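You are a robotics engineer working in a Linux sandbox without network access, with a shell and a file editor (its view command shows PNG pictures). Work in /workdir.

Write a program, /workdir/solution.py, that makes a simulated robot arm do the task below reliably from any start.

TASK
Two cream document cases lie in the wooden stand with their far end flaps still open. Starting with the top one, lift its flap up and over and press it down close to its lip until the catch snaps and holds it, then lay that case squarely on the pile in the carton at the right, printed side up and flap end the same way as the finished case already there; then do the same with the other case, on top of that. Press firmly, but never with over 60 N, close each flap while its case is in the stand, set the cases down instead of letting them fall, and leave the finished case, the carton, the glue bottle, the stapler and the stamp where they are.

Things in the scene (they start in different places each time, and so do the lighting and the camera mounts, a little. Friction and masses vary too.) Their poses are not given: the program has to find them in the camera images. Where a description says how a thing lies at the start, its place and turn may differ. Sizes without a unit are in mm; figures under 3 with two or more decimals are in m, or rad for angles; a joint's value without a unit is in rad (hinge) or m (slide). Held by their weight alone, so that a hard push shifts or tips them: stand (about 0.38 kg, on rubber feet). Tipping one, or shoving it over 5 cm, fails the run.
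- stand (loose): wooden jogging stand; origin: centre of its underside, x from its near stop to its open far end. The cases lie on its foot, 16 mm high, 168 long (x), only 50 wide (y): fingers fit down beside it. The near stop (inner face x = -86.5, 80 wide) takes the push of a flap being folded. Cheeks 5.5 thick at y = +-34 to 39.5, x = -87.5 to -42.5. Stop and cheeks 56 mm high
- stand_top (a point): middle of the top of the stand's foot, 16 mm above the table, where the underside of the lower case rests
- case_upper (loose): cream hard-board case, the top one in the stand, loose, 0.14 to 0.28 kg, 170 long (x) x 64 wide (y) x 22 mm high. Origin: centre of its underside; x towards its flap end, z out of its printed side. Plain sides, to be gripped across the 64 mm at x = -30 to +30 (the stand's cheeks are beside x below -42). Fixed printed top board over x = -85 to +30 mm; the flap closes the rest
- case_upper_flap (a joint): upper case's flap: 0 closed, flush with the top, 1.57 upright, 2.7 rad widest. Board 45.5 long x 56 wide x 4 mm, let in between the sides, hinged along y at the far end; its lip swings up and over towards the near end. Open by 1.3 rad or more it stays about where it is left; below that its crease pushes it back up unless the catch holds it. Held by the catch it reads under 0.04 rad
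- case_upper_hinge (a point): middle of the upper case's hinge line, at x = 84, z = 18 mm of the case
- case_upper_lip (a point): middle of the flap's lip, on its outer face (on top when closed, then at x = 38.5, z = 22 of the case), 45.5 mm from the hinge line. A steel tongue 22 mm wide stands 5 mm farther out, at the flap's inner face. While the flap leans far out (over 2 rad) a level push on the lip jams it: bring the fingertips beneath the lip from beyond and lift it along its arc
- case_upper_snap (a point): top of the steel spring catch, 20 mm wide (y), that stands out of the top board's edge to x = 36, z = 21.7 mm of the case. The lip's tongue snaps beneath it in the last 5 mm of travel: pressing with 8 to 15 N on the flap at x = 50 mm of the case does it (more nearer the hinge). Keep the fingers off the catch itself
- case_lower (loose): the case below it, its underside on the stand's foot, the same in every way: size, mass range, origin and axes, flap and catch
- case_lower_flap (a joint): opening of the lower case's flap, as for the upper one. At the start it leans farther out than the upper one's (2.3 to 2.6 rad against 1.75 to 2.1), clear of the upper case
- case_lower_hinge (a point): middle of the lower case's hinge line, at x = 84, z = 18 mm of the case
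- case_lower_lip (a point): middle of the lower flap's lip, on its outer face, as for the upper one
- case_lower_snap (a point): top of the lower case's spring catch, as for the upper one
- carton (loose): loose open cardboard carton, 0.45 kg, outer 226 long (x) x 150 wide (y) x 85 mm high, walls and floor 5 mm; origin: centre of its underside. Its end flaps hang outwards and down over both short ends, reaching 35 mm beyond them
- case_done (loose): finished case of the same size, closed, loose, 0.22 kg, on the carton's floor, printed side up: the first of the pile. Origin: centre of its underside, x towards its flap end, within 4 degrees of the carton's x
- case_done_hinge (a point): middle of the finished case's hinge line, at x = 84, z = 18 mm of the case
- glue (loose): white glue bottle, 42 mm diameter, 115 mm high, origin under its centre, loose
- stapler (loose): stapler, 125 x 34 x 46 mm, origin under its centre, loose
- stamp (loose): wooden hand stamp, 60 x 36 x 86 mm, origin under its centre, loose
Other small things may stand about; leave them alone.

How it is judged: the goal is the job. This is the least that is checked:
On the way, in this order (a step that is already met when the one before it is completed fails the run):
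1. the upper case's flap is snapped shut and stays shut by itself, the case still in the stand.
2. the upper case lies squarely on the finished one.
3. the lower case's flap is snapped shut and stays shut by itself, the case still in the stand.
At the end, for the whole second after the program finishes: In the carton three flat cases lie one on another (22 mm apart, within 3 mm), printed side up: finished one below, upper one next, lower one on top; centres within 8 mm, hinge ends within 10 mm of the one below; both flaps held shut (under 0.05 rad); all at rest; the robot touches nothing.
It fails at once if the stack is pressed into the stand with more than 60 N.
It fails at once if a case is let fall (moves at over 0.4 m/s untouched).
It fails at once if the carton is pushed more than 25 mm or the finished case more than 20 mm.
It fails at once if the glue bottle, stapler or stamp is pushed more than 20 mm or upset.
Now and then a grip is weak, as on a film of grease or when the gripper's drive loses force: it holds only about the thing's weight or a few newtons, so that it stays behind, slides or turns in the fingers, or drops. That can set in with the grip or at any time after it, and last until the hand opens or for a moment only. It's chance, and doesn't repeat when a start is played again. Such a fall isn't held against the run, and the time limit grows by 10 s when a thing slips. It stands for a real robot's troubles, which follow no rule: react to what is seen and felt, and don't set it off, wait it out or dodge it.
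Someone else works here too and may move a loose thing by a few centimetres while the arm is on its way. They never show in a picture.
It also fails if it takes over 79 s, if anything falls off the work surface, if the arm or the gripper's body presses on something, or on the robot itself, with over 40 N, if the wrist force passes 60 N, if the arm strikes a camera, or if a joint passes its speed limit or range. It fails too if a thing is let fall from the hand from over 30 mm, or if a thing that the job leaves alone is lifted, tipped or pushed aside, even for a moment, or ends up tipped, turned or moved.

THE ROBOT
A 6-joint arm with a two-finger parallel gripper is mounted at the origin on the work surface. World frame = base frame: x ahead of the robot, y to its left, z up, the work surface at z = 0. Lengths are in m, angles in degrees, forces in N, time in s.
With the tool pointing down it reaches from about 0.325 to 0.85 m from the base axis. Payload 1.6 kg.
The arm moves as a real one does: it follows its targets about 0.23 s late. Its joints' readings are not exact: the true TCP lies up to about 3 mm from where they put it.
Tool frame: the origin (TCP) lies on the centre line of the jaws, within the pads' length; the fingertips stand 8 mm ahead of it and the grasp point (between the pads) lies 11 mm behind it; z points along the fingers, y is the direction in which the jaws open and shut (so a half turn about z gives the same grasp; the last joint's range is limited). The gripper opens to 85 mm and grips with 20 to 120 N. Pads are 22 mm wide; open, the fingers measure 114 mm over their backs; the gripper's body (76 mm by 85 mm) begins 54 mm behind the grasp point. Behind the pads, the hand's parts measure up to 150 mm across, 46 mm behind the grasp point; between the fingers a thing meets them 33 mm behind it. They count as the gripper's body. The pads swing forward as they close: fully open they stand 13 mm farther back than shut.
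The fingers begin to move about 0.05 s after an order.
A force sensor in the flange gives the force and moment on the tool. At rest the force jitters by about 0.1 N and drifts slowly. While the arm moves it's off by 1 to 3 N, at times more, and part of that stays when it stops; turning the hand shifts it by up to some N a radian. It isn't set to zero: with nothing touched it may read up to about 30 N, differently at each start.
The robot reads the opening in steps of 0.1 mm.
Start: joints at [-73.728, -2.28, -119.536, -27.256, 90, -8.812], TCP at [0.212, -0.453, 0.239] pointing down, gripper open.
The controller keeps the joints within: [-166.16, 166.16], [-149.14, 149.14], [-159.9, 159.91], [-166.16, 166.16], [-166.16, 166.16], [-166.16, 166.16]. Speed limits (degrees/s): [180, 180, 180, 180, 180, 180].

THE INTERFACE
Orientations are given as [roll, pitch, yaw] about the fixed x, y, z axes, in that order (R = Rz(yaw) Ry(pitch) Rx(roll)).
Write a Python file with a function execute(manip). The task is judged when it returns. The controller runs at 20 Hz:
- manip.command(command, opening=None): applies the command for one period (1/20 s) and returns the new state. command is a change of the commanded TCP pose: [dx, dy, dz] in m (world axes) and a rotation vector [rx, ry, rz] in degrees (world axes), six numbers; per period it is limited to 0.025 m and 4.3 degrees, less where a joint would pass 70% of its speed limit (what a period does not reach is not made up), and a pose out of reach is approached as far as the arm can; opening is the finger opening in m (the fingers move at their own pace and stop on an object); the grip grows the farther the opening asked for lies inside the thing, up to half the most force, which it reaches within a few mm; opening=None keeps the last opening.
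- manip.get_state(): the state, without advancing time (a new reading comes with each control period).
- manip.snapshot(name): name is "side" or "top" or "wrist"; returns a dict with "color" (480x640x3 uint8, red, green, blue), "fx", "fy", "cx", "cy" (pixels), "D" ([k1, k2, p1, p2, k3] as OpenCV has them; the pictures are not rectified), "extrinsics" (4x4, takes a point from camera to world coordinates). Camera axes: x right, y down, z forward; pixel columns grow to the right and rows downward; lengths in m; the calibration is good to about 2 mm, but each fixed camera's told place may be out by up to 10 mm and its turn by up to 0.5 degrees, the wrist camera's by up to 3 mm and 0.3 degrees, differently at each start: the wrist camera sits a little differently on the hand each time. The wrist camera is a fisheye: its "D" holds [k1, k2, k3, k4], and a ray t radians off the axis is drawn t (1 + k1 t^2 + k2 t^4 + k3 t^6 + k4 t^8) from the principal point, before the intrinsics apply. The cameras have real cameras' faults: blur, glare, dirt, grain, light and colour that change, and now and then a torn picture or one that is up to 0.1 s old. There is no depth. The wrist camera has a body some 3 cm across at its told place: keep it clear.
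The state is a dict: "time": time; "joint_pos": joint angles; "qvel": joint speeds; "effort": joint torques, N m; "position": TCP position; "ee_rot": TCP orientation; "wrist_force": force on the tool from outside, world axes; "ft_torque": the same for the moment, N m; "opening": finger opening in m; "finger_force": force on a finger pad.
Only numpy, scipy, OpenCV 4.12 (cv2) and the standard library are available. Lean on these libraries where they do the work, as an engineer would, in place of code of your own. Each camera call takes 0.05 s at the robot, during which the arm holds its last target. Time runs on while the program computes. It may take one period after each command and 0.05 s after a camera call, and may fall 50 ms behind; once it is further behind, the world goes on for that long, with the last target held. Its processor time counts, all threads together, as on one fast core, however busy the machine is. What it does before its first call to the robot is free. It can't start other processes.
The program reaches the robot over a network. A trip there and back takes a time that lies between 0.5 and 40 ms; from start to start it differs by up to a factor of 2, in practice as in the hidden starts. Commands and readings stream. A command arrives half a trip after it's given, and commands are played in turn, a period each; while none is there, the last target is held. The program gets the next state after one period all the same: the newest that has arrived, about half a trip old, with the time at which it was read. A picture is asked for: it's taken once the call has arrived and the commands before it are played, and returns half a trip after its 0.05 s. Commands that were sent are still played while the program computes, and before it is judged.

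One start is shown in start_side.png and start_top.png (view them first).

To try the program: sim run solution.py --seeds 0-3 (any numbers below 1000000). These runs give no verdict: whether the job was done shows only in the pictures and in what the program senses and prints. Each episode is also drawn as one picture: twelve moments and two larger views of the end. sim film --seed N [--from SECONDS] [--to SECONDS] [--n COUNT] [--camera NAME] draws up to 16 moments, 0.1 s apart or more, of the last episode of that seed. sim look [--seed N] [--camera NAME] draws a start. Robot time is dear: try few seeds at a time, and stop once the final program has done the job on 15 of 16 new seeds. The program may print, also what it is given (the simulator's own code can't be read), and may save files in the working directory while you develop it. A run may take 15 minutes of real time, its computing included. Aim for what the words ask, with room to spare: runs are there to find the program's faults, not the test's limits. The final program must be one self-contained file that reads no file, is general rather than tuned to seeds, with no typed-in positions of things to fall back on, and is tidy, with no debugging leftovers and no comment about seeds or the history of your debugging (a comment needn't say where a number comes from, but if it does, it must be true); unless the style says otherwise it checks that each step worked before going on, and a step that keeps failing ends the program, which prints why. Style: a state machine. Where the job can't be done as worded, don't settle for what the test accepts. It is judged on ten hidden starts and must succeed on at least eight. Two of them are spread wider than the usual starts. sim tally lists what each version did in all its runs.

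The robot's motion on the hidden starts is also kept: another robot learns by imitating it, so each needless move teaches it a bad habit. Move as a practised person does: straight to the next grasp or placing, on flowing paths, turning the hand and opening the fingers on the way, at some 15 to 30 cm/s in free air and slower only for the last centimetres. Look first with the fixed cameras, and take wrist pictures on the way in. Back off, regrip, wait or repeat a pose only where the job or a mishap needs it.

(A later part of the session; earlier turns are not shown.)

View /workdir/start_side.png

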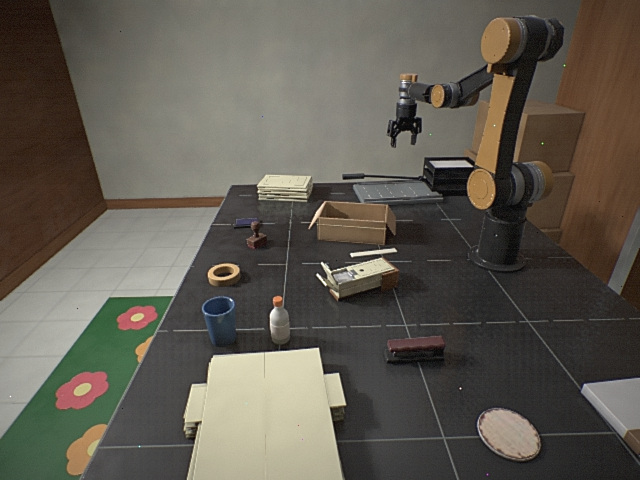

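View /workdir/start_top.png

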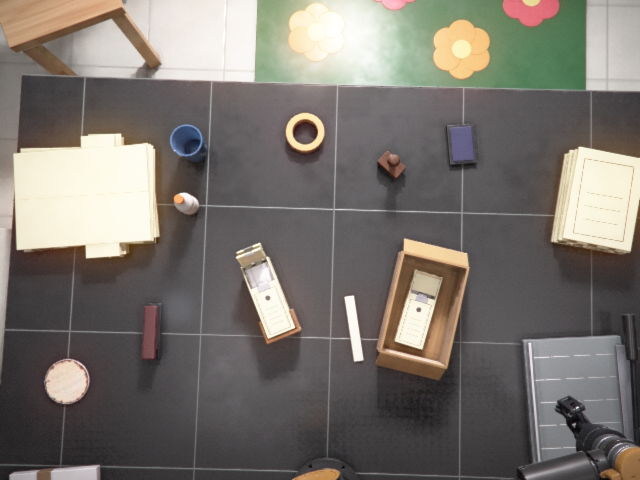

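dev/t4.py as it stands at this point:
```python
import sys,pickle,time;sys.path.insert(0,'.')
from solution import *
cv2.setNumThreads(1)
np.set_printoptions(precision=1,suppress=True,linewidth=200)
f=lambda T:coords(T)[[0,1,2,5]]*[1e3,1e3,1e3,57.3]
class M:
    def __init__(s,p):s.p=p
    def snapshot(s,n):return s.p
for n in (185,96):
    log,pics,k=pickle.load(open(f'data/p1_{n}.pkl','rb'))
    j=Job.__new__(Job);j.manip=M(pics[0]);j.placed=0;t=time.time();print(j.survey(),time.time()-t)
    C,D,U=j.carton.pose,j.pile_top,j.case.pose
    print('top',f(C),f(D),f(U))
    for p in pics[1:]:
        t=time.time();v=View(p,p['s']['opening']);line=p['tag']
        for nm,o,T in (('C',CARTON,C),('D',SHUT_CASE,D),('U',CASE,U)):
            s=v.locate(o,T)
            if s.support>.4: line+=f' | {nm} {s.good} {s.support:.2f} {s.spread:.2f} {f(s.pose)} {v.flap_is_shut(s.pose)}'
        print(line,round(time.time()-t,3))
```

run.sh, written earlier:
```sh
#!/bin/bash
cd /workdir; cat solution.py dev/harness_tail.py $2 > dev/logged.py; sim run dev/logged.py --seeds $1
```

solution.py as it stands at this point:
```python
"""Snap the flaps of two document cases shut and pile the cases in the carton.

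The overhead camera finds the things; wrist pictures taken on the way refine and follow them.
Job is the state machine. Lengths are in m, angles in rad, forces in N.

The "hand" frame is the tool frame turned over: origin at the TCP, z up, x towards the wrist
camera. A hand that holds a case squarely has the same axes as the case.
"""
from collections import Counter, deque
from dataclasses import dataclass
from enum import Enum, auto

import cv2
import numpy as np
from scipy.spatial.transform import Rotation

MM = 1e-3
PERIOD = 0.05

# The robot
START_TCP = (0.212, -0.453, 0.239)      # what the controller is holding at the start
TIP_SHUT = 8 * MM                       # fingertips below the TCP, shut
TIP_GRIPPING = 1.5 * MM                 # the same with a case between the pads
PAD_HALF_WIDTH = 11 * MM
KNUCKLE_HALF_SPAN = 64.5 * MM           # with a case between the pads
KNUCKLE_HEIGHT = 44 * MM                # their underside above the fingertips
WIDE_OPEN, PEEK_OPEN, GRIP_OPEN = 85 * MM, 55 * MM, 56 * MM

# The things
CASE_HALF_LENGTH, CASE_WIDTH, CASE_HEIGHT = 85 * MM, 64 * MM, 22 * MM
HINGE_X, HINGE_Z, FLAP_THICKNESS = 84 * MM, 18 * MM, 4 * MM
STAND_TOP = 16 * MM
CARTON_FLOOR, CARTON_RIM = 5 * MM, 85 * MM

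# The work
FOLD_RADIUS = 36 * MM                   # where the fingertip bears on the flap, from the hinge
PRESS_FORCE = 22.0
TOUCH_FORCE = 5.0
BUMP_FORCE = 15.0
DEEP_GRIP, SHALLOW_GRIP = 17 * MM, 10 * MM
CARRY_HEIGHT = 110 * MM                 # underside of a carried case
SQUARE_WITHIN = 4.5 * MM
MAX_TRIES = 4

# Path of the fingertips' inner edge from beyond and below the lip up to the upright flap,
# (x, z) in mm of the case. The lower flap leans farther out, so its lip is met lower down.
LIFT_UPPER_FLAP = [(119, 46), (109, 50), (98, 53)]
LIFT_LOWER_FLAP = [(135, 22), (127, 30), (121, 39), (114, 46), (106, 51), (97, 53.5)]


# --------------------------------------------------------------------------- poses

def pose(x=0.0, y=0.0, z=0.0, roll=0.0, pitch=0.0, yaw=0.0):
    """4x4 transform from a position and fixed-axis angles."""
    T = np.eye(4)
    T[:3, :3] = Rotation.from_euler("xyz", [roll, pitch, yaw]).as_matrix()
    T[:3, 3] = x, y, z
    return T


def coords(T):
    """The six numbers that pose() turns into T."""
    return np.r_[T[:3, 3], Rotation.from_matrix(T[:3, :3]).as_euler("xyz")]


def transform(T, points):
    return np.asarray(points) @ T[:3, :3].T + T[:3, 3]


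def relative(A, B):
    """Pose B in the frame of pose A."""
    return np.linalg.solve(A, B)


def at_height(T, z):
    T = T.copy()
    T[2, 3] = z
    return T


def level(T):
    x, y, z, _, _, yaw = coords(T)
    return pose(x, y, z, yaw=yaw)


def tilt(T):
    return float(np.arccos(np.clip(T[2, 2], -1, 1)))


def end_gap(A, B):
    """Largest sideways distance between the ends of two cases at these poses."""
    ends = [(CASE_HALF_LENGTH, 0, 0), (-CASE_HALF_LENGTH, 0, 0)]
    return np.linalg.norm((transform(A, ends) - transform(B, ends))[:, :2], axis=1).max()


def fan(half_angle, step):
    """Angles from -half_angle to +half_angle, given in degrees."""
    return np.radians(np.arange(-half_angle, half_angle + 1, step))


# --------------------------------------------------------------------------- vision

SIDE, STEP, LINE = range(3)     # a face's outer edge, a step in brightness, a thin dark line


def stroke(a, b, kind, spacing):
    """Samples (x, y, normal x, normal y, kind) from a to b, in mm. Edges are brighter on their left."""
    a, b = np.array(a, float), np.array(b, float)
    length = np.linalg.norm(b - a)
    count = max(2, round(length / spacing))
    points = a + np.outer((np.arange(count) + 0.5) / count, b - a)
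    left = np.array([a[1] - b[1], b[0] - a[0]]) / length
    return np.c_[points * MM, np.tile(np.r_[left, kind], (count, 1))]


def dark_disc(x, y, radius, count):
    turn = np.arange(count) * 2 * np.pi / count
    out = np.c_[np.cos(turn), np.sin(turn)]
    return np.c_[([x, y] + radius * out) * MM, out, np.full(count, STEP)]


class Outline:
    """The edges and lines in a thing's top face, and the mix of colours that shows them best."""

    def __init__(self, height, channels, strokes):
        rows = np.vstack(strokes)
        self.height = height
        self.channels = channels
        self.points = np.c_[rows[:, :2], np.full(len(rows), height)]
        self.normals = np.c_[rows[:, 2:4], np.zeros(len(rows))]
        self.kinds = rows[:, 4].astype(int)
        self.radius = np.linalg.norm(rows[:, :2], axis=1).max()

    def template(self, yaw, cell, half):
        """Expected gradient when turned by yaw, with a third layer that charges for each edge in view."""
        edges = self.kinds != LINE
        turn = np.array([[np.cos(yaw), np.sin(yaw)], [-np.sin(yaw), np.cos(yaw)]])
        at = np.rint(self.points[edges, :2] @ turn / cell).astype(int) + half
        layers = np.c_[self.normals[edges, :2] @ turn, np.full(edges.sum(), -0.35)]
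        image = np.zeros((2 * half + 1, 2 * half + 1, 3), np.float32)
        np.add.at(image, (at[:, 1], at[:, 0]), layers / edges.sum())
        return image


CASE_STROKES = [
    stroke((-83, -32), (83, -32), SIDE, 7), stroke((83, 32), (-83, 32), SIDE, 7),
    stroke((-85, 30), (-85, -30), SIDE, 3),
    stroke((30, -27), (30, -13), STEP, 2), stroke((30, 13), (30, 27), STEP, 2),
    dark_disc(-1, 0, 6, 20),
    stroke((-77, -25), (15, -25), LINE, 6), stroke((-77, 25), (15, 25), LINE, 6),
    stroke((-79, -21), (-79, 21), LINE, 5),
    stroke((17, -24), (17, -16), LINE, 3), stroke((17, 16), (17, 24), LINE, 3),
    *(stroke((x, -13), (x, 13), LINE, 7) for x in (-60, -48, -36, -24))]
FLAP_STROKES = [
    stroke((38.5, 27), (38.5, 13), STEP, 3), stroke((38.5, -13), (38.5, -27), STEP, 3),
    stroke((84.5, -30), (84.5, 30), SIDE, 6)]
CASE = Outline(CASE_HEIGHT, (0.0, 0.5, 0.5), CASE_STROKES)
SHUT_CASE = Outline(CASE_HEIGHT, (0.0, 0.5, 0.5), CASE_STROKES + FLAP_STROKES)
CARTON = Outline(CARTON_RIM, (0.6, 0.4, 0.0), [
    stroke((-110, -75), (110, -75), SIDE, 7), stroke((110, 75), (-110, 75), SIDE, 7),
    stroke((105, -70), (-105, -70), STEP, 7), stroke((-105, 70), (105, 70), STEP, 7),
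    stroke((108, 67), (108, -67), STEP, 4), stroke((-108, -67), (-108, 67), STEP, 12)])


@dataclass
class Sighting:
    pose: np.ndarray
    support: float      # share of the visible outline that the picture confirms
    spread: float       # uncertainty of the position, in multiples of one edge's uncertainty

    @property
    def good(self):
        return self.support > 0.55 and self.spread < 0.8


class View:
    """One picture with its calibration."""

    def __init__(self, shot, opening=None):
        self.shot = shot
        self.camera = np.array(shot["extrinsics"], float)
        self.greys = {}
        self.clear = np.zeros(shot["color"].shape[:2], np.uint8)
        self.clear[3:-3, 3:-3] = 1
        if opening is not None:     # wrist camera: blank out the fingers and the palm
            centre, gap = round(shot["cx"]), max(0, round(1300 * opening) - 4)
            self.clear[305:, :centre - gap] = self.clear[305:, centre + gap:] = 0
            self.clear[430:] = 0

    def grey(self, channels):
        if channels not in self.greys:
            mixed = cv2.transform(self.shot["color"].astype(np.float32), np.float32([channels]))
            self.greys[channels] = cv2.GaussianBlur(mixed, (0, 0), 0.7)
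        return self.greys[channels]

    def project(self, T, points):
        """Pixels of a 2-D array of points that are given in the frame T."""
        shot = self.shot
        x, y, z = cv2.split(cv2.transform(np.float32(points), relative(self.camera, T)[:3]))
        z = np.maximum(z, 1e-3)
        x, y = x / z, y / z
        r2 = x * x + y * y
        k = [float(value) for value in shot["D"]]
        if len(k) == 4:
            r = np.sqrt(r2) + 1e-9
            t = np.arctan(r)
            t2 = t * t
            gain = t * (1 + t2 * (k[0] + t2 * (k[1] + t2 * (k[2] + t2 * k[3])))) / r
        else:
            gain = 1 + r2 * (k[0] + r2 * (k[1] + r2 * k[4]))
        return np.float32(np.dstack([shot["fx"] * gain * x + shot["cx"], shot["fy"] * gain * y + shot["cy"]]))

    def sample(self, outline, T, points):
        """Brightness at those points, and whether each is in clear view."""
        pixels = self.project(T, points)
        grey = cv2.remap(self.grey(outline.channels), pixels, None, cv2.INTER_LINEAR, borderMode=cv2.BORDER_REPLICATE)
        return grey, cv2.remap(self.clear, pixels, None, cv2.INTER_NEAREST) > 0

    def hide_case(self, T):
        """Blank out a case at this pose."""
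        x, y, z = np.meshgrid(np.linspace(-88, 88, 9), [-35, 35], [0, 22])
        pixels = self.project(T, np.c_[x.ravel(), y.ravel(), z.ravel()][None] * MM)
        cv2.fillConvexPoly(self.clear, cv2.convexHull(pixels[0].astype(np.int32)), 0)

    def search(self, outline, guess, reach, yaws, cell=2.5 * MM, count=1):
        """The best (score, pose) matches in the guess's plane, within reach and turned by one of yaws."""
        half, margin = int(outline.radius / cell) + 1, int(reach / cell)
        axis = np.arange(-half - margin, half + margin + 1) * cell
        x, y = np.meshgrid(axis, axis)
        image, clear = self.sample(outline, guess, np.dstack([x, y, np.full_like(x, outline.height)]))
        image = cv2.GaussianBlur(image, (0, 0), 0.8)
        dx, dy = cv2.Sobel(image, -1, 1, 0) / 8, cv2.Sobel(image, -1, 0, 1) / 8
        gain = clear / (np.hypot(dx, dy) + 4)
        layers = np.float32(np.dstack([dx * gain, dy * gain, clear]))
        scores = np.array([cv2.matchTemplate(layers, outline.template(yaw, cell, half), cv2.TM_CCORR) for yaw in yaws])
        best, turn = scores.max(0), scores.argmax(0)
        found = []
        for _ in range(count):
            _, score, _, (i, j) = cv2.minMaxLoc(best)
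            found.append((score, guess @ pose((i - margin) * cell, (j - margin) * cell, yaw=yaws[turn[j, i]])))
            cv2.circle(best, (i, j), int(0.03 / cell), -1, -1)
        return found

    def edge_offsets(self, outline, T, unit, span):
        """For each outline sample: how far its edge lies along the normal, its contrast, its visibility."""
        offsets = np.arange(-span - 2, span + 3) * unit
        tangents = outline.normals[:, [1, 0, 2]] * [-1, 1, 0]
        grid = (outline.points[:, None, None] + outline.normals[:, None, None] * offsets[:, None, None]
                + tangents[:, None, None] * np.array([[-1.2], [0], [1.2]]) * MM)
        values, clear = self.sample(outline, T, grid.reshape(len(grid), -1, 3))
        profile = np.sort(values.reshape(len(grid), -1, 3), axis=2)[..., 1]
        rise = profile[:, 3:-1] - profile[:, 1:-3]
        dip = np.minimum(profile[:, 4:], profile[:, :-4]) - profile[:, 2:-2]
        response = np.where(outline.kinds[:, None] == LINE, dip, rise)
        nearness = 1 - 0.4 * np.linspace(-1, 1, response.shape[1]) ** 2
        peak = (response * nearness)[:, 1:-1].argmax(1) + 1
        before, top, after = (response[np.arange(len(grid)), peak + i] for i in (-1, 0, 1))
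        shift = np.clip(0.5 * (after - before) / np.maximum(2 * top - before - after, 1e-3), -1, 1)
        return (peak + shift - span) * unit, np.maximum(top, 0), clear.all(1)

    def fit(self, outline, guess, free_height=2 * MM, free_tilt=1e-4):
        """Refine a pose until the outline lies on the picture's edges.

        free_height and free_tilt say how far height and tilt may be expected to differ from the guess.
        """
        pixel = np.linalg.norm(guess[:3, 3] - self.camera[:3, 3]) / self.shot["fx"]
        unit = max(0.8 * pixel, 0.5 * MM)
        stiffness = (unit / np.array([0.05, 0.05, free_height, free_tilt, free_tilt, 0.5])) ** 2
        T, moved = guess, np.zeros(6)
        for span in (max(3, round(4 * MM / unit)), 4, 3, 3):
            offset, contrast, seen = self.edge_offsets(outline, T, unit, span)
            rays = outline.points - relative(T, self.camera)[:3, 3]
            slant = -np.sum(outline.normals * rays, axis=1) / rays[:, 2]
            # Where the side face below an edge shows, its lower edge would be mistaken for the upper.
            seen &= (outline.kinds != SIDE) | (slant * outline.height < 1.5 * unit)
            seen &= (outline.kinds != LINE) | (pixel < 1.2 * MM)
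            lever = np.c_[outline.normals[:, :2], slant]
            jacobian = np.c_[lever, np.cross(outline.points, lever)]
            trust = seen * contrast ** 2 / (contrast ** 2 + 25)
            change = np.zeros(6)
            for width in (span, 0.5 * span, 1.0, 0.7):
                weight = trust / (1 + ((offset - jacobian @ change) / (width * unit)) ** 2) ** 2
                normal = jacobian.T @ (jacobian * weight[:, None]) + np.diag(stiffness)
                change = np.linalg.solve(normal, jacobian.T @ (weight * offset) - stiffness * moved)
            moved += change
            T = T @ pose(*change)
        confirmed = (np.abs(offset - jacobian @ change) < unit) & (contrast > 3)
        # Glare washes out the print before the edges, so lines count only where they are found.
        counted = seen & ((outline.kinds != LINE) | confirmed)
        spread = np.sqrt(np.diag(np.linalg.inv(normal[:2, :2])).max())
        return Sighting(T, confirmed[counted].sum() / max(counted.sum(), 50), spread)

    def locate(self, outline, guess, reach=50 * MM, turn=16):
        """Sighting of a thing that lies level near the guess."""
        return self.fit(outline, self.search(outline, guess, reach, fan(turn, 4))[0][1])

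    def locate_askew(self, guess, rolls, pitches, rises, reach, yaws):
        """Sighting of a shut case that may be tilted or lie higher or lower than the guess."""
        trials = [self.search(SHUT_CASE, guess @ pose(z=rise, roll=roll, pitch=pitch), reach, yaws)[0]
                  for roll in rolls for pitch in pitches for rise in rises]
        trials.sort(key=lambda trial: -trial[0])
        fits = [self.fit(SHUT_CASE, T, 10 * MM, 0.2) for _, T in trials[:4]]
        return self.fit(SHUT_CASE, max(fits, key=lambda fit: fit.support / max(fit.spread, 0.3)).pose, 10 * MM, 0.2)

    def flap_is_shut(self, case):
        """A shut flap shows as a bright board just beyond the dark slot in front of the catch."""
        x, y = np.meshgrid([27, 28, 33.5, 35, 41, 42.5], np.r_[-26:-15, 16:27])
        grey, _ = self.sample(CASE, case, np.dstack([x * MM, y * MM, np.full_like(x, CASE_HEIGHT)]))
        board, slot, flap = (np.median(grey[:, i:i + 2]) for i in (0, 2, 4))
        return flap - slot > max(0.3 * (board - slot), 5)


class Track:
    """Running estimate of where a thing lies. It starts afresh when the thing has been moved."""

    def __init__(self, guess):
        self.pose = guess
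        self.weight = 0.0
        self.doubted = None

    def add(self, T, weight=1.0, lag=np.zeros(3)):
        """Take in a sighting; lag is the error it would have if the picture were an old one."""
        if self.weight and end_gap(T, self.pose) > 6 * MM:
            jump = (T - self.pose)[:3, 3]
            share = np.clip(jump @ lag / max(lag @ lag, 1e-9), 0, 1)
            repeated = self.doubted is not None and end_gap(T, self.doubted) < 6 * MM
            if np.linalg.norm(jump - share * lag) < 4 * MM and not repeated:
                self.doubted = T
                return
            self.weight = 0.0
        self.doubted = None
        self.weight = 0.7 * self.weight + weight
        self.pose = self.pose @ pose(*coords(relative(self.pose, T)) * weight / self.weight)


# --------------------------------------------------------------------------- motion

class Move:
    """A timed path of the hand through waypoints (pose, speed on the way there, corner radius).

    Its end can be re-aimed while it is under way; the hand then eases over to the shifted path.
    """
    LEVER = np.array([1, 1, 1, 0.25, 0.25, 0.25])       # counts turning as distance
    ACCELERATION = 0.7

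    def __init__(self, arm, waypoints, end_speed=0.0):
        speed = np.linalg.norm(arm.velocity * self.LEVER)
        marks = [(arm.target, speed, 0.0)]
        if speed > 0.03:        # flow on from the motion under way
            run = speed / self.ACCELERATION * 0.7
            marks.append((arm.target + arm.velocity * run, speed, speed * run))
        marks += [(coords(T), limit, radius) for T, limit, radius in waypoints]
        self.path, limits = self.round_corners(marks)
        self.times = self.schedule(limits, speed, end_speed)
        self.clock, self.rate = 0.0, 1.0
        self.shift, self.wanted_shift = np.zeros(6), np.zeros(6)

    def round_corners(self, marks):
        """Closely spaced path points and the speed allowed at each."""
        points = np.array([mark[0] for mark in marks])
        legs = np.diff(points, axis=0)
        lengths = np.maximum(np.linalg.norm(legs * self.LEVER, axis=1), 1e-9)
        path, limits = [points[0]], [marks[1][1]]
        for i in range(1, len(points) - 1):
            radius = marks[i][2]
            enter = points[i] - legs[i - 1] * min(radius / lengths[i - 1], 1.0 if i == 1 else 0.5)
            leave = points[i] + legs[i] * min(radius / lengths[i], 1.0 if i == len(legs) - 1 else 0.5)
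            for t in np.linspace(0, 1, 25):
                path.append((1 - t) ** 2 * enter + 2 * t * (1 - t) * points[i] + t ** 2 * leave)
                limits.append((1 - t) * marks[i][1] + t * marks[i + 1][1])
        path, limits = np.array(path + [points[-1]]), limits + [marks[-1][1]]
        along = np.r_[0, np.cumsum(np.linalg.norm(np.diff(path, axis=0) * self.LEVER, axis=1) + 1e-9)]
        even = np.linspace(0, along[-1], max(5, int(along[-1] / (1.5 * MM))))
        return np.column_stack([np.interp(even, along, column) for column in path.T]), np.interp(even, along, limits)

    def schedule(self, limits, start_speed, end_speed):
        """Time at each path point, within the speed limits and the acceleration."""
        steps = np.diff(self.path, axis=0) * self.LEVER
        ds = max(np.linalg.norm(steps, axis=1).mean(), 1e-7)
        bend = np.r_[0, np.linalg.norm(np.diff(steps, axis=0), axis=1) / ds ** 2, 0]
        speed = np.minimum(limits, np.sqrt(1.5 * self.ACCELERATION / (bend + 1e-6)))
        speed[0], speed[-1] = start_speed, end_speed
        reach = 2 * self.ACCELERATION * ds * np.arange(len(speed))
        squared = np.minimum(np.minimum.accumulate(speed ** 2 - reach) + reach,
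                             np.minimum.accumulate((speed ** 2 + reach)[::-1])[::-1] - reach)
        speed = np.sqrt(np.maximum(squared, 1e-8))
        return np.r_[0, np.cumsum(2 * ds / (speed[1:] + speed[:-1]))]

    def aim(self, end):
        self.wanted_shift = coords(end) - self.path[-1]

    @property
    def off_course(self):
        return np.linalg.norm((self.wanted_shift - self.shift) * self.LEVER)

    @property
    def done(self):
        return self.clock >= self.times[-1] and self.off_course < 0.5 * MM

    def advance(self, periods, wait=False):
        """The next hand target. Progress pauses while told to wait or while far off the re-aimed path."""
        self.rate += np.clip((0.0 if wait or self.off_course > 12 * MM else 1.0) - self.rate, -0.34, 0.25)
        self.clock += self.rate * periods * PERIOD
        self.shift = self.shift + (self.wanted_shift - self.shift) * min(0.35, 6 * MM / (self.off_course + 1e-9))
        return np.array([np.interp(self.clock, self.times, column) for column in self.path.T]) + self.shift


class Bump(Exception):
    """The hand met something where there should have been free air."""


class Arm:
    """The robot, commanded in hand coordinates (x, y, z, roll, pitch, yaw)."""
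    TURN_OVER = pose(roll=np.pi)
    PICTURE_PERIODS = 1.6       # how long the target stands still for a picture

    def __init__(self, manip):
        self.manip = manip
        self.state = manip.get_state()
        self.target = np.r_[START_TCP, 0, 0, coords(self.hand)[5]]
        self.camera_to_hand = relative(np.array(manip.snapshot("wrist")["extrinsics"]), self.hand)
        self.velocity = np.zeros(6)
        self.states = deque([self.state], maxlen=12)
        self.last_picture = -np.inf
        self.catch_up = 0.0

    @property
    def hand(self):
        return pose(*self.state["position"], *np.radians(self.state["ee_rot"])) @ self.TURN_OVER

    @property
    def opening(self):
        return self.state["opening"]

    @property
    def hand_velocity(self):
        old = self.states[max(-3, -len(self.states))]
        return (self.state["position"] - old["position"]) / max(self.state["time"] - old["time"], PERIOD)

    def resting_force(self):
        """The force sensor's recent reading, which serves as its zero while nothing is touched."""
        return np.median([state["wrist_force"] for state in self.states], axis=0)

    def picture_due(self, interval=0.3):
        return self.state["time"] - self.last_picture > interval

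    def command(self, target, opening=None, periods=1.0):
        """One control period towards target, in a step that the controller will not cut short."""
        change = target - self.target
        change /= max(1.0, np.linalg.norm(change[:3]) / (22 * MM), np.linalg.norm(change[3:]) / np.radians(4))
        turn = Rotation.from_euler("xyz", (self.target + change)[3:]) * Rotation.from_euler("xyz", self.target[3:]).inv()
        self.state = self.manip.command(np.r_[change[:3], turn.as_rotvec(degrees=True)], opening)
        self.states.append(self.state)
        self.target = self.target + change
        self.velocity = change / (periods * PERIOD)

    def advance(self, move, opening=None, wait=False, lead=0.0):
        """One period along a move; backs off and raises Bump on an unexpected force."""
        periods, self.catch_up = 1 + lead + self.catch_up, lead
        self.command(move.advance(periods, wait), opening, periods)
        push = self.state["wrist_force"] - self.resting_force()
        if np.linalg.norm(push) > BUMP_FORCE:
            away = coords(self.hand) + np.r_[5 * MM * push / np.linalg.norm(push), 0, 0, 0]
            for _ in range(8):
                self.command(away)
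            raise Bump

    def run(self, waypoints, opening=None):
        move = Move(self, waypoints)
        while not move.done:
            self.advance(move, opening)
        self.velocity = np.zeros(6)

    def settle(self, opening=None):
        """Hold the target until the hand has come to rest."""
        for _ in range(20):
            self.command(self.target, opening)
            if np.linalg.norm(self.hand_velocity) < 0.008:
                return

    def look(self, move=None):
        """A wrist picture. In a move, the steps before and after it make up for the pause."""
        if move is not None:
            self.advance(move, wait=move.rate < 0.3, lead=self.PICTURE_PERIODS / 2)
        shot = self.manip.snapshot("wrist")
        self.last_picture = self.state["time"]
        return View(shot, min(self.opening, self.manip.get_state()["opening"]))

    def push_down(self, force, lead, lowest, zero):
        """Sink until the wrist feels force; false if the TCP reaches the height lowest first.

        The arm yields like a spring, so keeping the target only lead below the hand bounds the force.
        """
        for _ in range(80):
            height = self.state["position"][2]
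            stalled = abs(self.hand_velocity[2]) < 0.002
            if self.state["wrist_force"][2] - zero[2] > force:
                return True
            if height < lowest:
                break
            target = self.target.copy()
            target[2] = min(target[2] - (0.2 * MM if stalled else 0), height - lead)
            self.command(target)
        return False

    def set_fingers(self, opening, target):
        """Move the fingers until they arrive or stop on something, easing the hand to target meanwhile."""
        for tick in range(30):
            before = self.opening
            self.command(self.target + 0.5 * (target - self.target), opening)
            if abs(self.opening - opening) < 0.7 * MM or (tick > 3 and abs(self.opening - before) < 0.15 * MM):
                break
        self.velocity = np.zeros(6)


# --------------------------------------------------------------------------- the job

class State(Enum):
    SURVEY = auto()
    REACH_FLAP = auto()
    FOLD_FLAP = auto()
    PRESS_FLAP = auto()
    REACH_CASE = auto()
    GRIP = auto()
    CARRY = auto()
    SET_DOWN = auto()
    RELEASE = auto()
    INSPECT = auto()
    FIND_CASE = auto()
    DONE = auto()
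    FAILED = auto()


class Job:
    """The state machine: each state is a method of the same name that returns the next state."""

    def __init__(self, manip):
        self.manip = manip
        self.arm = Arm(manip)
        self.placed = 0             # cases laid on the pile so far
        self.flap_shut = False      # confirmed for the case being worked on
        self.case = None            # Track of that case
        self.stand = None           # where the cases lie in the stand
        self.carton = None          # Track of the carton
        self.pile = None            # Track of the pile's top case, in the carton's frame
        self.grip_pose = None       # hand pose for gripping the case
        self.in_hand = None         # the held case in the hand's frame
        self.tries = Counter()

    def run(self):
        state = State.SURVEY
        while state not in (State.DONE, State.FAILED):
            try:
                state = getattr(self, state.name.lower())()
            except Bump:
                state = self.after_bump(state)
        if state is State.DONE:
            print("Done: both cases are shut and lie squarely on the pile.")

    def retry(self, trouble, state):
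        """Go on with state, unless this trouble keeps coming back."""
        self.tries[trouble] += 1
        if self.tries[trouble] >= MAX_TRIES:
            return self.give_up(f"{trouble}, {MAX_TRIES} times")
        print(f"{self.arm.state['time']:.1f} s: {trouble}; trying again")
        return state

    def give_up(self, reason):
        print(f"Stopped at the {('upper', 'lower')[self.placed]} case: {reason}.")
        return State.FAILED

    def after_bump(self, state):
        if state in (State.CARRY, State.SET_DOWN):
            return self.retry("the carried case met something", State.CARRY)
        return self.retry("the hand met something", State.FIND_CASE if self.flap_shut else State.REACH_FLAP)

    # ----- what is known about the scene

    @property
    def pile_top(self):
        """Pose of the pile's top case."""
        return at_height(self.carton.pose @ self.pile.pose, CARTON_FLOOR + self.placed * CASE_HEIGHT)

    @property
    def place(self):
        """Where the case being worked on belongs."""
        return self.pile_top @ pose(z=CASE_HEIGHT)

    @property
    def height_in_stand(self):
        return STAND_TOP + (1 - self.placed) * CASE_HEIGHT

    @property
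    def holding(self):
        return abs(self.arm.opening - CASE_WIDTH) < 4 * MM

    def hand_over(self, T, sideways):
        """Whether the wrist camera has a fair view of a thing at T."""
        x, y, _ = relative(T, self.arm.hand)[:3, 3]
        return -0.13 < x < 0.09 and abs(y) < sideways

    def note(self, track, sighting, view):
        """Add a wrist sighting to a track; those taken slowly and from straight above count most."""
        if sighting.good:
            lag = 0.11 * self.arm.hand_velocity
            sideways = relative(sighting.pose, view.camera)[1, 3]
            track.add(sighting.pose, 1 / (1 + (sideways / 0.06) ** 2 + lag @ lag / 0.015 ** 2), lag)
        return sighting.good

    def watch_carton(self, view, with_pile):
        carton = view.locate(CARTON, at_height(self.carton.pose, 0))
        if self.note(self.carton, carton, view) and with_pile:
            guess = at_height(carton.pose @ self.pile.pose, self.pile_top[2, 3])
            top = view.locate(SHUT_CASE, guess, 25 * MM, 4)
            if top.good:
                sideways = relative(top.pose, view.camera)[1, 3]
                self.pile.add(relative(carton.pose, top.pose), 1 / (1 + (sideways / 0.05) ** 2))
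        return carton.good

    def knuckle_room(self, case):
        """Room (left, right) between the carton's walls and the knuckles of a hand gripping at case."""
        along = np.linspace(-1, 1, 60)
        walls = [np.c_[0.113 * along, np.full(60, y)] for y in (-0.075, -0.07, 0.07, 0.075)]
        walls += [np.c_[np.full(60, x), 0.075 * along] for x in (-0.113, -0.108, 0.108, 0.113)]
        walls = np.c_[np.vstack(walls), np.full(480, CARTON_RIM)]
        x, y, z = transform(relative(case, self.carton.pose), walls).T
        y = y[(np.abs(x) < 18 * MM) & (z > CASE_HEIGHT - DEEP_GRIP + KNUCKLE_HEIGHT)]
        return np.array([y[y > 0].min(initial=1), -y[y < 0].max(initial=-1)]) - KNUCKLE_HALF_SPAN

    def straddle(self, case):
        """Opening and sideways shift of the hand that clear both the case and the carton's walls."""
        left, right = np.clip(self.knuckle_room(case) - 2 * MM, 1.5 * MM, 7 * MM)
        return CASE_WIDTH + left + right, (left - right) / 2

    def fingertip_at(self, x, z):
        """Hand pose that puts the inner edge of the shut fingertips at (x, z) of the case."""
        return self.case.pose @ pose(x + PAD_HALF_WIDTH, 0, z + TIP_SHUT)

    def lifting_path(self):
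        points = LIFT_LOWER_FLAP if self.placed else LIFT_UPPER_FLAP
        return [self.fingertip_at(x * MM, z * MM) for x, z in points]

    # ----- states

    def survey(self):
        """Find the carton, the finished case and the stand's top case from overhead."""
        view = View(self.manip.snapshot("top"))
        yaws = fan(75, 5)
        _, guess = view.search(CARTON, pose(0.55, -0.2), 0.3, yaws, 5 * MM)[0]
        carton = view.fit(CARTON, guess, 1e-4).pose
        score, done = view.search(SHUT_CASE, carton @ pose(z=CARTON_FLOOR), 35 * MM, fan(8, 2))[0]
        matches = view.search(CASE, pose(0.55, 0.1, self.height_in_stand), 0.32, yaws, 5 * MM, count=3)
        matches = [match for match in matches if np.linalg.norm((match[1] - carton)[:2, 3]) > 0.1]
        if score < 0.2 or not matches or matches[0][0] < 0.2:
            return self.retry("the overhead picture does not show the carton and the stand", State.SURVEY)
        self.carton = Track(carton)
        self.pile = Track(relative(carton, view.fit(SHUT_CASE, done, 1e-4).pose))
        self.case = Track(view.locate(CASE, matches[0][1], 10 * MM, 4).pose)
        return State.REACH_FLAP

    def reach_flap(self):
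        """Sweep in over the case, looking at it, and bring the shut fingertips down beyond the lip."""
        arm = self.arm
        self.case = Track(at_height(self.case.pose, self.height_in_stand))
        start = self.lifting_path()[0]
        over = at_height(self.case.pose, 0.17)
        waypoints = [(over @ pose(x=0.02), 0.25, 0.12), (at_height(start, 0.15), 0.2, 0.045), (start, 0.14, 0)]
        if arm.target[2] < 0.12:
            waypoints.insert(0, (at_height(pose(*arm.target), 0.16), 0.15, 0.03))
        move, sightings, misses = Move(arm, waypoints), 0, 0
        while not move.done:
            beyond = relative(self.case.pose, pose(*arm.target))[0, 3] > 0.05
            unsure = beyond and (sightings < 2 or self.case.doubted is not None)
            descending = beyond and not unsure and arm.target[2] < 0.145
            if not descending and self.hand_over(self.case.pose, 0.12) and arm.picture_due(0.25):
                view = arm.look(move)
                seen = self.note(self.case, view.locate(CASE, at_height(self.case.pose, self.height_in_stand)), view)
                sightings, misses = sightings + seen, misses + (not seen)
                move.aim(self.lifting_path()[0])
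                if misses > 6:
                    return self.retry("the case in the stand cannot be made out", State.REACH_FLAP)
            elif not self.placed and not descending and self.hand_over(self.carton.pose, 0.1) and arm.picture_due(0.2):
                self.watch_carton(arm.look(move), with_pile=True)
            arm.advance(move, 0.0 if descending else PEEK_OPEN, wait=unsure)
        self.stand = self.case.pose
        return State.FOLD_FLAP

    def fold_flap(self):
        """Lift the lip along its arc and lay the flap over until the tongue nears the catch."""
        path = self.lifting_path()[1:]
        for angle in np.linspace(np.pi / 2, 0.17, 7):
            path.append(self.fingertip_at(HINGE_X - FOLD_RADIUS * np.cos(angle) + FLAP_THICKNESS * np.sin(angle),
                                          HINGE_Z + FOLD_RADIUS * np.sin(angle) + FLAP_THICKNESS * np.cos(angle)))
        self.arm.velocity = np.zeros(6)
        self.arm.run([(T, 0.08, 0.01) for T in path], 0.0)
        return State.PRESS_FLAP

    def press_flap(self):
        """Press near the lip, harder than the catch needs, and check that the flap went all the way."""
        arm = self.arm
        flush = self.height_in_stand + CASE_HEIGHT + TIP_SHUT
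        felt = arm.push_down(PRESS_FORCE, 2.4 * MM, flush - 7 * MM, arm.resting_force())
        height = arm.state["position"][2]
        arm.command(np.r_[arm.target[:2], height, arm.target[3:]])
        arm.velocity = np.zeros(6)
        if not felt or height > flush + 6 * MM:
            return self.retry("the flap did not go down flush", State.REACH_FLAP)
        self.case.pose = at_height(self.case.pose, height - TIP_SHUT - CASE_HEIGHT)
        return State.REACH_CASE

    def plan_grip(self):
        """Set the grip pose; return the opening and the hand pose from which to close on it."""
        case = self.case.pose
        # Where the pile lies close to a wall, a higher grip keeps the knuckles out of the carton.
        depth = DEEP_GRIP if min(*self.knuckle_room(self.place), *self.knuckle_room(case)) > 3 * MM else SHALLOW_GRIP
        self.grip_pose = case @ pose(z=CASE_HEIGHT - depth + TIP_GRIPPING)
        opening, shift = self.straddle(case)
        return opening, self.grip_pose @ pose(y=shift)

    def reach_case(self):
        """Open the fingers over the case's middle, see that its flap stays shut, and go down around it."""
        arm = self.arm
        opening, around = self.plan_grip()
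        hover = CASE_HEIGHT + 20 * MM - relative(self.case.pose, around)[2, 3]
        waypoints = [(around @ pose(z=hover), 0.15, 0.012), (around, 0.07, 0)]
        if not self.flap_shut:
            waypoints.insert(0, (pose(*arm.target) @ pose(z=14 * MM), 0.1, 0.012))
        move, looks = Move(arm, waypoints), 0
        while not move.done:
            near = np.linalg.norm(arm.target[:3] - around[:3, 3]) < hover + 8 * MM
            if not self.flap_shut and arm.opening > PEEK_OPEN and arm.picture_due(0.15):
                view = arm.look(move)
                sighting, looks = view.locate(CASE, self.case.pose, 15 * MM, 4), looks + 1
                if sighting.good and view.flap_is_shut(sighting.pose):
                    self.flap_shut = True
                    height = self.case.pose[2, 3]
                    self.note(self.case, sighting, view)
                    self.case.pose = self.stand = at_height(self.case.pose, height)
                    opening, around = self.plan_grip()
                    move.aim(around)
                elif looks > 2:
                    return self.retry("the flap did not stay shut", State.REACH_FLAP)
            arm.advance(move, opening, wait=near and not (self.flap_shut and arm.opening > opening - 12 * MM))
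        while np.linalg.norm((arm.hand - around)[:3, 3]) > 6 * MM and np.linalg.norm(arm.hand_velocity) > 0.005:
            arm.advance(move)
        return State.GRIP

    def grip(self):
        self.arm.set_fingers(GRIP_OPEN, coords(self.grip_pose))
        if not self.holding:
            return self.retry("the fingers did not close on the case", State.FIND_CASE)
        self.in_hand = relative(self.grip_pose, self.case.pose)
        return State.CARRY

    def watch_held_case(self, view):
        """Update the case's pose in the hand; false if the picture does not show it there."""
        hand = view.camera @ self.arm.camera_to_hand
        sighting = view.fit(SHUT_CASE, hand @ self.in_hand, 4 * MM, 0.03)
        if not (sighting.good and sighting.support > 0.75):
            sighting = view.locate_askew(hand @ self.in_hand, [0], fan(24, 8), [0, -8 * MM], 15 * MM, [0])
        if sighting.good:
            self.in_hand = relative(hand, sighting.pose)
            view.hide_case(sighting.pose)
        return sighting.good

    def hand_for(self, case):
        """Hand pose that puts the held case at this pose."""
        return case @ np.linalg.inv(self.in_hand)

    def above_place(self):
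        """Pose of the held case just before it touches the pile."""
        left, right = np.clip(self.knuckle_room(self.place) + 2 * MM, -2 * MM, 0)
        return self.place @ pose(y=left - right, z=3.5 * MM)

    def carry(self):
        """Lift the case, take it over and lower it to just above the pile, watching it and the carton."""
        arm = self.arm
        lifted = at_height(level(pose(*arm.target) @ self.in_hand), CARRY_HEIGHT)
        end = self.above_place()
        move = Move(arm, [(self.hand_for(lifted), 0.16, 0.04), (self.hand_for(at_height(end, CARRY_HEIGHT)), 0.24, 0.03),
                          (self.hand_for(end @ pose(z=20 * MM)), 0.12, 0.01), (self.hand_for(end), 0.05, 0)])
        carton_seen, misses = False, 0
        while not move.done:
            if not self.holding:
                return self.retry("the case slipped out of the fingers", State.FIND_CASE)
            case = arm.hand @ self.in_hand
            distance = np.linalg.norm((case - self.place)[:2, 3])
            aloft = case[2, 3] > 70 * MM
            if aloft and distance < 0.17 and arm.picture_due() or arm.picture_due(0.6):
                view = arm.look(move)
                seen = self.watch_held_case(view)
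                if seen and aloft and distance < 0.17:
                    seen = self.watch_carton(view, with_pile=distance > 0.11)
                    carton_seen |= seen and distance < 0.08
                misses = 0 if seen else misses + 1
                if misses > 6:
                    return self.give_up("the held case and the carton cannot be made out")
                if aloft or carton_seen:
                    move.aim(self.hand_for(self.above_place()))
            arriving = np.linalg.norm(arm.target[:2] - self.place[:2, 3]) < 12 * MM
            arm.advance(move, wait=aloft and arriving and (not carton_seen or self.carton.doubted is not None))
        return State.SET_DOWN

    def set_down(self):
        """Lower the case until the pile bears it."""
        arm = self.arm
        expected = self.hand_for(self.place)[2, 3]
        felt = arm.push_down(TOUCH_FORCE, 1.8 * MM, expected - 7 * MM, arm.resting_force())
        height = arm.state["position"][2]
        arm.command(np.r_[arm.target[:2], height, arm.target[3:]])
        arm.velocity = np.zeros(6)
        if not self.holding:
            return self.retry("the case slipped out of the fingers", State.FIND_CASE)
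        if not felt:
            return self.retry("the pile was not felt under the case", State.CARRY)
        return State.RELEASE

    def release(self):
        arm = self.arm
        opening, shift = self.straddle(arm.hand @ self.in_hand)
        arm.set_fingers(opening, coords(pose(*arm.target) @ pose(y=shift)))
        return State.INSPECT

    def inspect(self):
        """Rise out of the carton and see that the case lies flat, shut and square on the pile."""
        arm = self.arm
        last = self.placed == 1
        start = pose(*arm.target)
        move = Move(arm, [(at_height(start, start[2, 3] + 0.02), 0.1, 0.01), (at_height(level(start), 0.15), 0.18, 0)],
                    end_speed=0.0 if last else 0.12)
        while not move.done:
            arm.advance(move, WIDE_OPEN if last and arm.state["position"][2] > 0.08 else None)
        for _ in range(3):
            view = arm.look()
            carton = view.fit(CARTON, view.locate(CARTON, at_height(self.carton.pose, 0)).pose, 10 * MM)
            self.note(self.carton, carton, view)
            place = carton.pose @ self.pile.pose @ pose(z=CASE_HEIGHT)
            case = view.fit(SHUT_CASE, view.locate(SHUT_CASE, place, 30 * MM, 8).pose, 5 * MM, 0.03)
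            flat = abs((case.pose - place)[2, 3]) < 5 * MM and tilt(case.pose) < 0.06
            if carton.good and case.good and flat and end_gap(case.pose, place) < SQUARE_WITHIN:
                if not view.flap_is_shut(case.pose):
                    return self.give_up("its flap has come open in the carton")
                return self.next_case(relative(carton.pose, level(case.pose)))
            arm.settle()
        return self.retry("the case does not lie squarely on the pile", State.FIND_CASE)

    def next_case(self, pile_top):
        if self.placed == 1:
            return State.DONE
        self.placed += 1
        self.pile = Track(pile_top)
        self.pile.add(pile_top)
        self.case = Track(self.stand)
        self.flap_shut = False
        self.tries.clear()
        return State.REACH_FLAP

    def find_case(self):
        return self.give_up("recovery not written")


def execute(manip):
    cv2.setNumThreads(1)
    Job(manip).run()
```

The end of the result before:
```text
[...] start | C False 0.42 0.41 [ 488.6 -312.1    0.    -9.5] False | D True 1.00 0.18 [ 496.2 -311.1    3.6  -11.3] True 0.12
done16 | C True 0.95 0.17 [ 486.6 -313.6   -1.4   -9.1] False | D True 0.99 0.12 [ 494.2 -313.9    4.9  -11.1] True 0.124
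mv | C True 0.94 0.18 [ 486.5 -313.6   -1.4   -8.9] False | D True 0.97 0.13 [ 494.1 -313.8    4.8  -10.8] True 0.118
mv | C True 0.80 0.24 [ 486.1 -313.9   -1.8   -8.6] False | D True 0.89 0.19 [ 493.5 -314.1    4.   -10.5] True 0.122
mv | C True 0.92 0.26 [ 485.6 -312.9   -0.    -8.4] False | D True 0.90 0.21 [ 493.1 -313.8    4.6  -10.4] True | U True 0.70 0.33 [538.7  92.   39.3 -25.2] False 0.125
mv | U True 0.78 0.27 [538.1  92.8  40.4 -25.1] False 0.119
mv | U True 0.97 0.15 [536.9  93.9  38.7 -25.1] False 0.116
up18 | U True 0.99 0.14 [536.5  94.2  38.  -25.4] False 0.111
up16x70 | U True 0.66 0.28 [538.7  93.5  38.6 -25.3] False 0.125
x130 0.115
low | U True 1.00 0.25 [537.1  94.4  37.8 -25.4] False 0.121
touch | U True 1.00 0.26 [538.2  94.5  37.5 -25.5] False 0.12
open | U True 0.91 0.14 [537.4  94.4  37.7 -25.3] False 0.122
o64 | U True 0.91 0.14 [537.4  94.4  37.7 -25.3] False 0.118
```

```bash
cd /workdir; python3 - <<'E'
s=open('solution.py').read()
s=s.replace("from scipy.spatial","from scipy import fft\nfrom scipy.spatial")
s=s.replace('''    def template(self, yaw, cell, half):
        """Expected gradient when turned by yaw, with a third layer that charges for each edge in view."""
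        edges = self.kinds != LINE
        turn = np.array([[np.cos(yaw), np.sin(yaw)], [-np.sin(yaw), np.cos(yaw)]])
        at = np.rint(self.points[edges, :2] @ turn / cell).astype(int) + half
        layers = np.c_[self.normals[edges, :2] @ turn, np.full(edges.sum(), -0.35)]
        image = np.zeros((2 * half + 1, 2 * half + 1, 3), np.float32)
        np.add.at(image, (at[:, 1], at[:, 0]), layers / edges.sum())
        return image
''','''    @lru_cache(maxsize=256)
    def spectrum(self, yaw, cell, half, size):
        """Conjugate spectrum of the template turned by yaw.

        Its layers are the expected gradient's x and y and a charge for each edge that is in view.
        """
        edges = self.kinds != LINE
        turn = np.array([[np.cos(yaw), np.sin(yaw)], [-np.sin(yaw), np.cos(yaw)]])
        at = np.rint(self.points[edges, :2] @ turn / cell).astype(int) + half
        layers = np.c_[self.normals[edges, :2] @ turn, np.full(edges.sum(), -0.35)]
        image = np.zeros((size, size, 3), np.float32)
        np.add.at(image, (at[:, 1], at[:, 0]), layers / edges.sum())
        return fft.rfft2(np.moveaxis(image, 2, 0)).conj()
''')
s=s.replace('''        layers = np.float32(np.dstack([dx * gain, dy * gain, clear]))
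        scores = np.array([cv2.matchTemplate(layers, outline.template(yaw, cell, half), cv2.TM_CCORR) for yaw in yaws])
''','''        size = fft.next_fast_len(len(axis), real=True)
        layers = fft.rfft2(np.float32([dx * gain, dy * gain, clear]), (size, size))
        products = np.array([(layers * outline.spectrum(yaw, cell, half, size)).sum(0) for yaw in yaws])
        scores = fft.irfft2(products, (size, size))[:, :2 * margin + 1, :2 * margin + 1]
''')
s=s.replace("from enum import Enum, auto\n","from enum import Enum, auto\nfrom functools import lru_cache\n")
s=s.replace("[27, 28, 33.5, 35, 41, 42.5]","[27.5, 28.5, 35.5, 36.5, 40, 41]")
open('solution.py','w').write(s)
E
python3 dev/t4.py | cut -c1-230
```

```bash
cd /workdir; dev/run.sh 3
```

```text
State.REACH_FLAP 0.12420463562011719
top [ 494.1 -186.8   -0.    24.3] [ 494.1 -193.6    5.    24.3] [455.9 185.8  38.5   1.3]
start 0.042
done16 | C True 0.90 0.17 [ 478.1 -187.9   -0.7   24. ] False | D True 0.82 0.16 [ 478.1 -194.6    5.3   24.1] True 0.031
mv | C True 0.96 0.18 [ 478.3 -187.9   -0.8   24.2] False | D True 0.82 0.15 [ 478.5 -194.4    5.8   24.4] True 0.033
mv | C True 0.75 0.22 [ 477.8 -188.1   -0.6   24.4] False | D True 0.61 0.26 [ 478.2 -194.9    5.6   25.1] True 0.031
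mv | C True 0.78 0.41 [ 477.3 -188.4   -0.    24. ] False | D False 0.51 0.31 [ 477.6 -196.2    4.2   25.3] True | U True 0.70 0.31 [443.  183.2  38.9   1. ] False 0.03
mv | D False 0.46 0.39 [ 476.7 -195.2    5.2   24.5] True | U True 0.80 0.23 [442.3 181.7  40.6   1.1] False 0.029
mv | U True 0.90 0.15 [440.9 181.9  39.2   1.2] False 0.032
up18 | U True 0.91 0.14 [440.2 182.   38.2   0.9] False 0.025
up16x70 0.021
x130 0.023
low | U True 0.85 0.31 [441.4 182.2  37.7   0.9] False 0.032
touch | U True 0.83 0.27 [442.7 182.5  37.7   0.9] False 0.033
open | U True 0.89 0.21 [441.  182.3  38.    0.9] False 0.028
o64 | U True 0.89 0.21 [441.  182.3  38.    0.9] False 0.034
State.REACH_FLAP 0.07208514213562012
top [ 480.8 -316.7   -0.    -8.6] [ 488.9 -317.1    5.   -10.5] [530.7  93.3  38.6 -24.9]
start | C False 0.42 0.41 [ 488.6 -312.1    0.    -9.5] False | D True 1.00 0.18 [ 496.2 -311.1    3.6  -11.3] True 0.032
done16 | C True 0.95 0.17 [ 486.6 -313.6   -1.4   -9.1] False | D True 0.99 0.12 [ 494.2 -313.9    4.9  -11.1] True 0.036
mv | C True 0.94 0.18 [ 486.5 -313.6   -1.4   -8.9] False | D True 0.97 0.13 [ 494.1 -313.8    4.8  -10.8] True 0.032
mv | C True 0.80 0.24 [ 486.1 -313.9   -1.8   -8.6] False | D True 0.89 0.19 [ 493.5 -314.1    4.   -10.5] True 0.035
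mv | C True 0.92 0.26 [ 485.6 -312.9   -0.    -8.4] False | D True 0.90 0.21 [ 493.1 -313.8    4.6  -10.4] True | U True 0.70 0.33 [538.7  92.   39.3 -25.2] False 0.033
mv | U True 0.78 0.27 [538.1  92.8  40.4 -25.1] False 0.034
mv | U True 0.97 0.15 [536.9  93.9  38.7 -25.1] False 0.028
up18 | U True 0.99 0.14 [536.5  94.2  38.  -25.4] False 0.03
up16x70 | U True 0.66 0.28 [538.7  93.5  38.6 -25.3] False 0.025
x130 0.023
low | U True 1.00 0.25 [537.1  94.4  37.8 -25.4] False 0.019
touch | U True 1.00 0.26 [538.2  94.5  37.5 -25.5] False 0.02
open | U True 0.91 0.14 [537.4  94.4  37.7 -25.3] False 0.019
o64 | U True 0.91 0.14 [537.4  94.4  37.7 -25.3] False 0.019
```

```text
seed 3: ran (34.14 s, 0.23 s of it while the program computed)
  peaks (forces smoothed over 0.04 s; joint_speed as a share of its limit): {'wrist_N': 26.29, 'joint_speed': 0.19}
  printed:
    8.7 s: the hand met something; trying again
    10.8 s: the case in the stand cannot be made out; trying again
    18.0 s: the hand met something; trying again
    20.5 s: the case in the stand cannot be made out; trying again
    22.9 s: the case in the stand cannot be made out; trying again
    30.1 s: the hand met something; trying again
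    Stopped at the upper case: the case in the stand cannot be made out, 4 times.
    SURVEY@0.0 REACH_FLAP@0.0 FOLD_FLAP@4.0 PRESS_FLAP@5.2 REACH_CASE@8.0 REACH_FLAP@8.7 REACH_FLAP@10.8 FOLD_FLAP@13.6 PRESS_FLAP@14.7 REACH_CASE@17.4 REACH_FLAP@18.0 REACH_FLAP@20.5 REACH_FLAP@22.9 FOLD_FLAP@25.6 PRESS_FLAP@26.8 REACH_CASE@29.5 REACH_FLAP@30.1
    log 221572111
seed 3 drawn, picture: /workdir/pics/film_5_3.png
1 run
```

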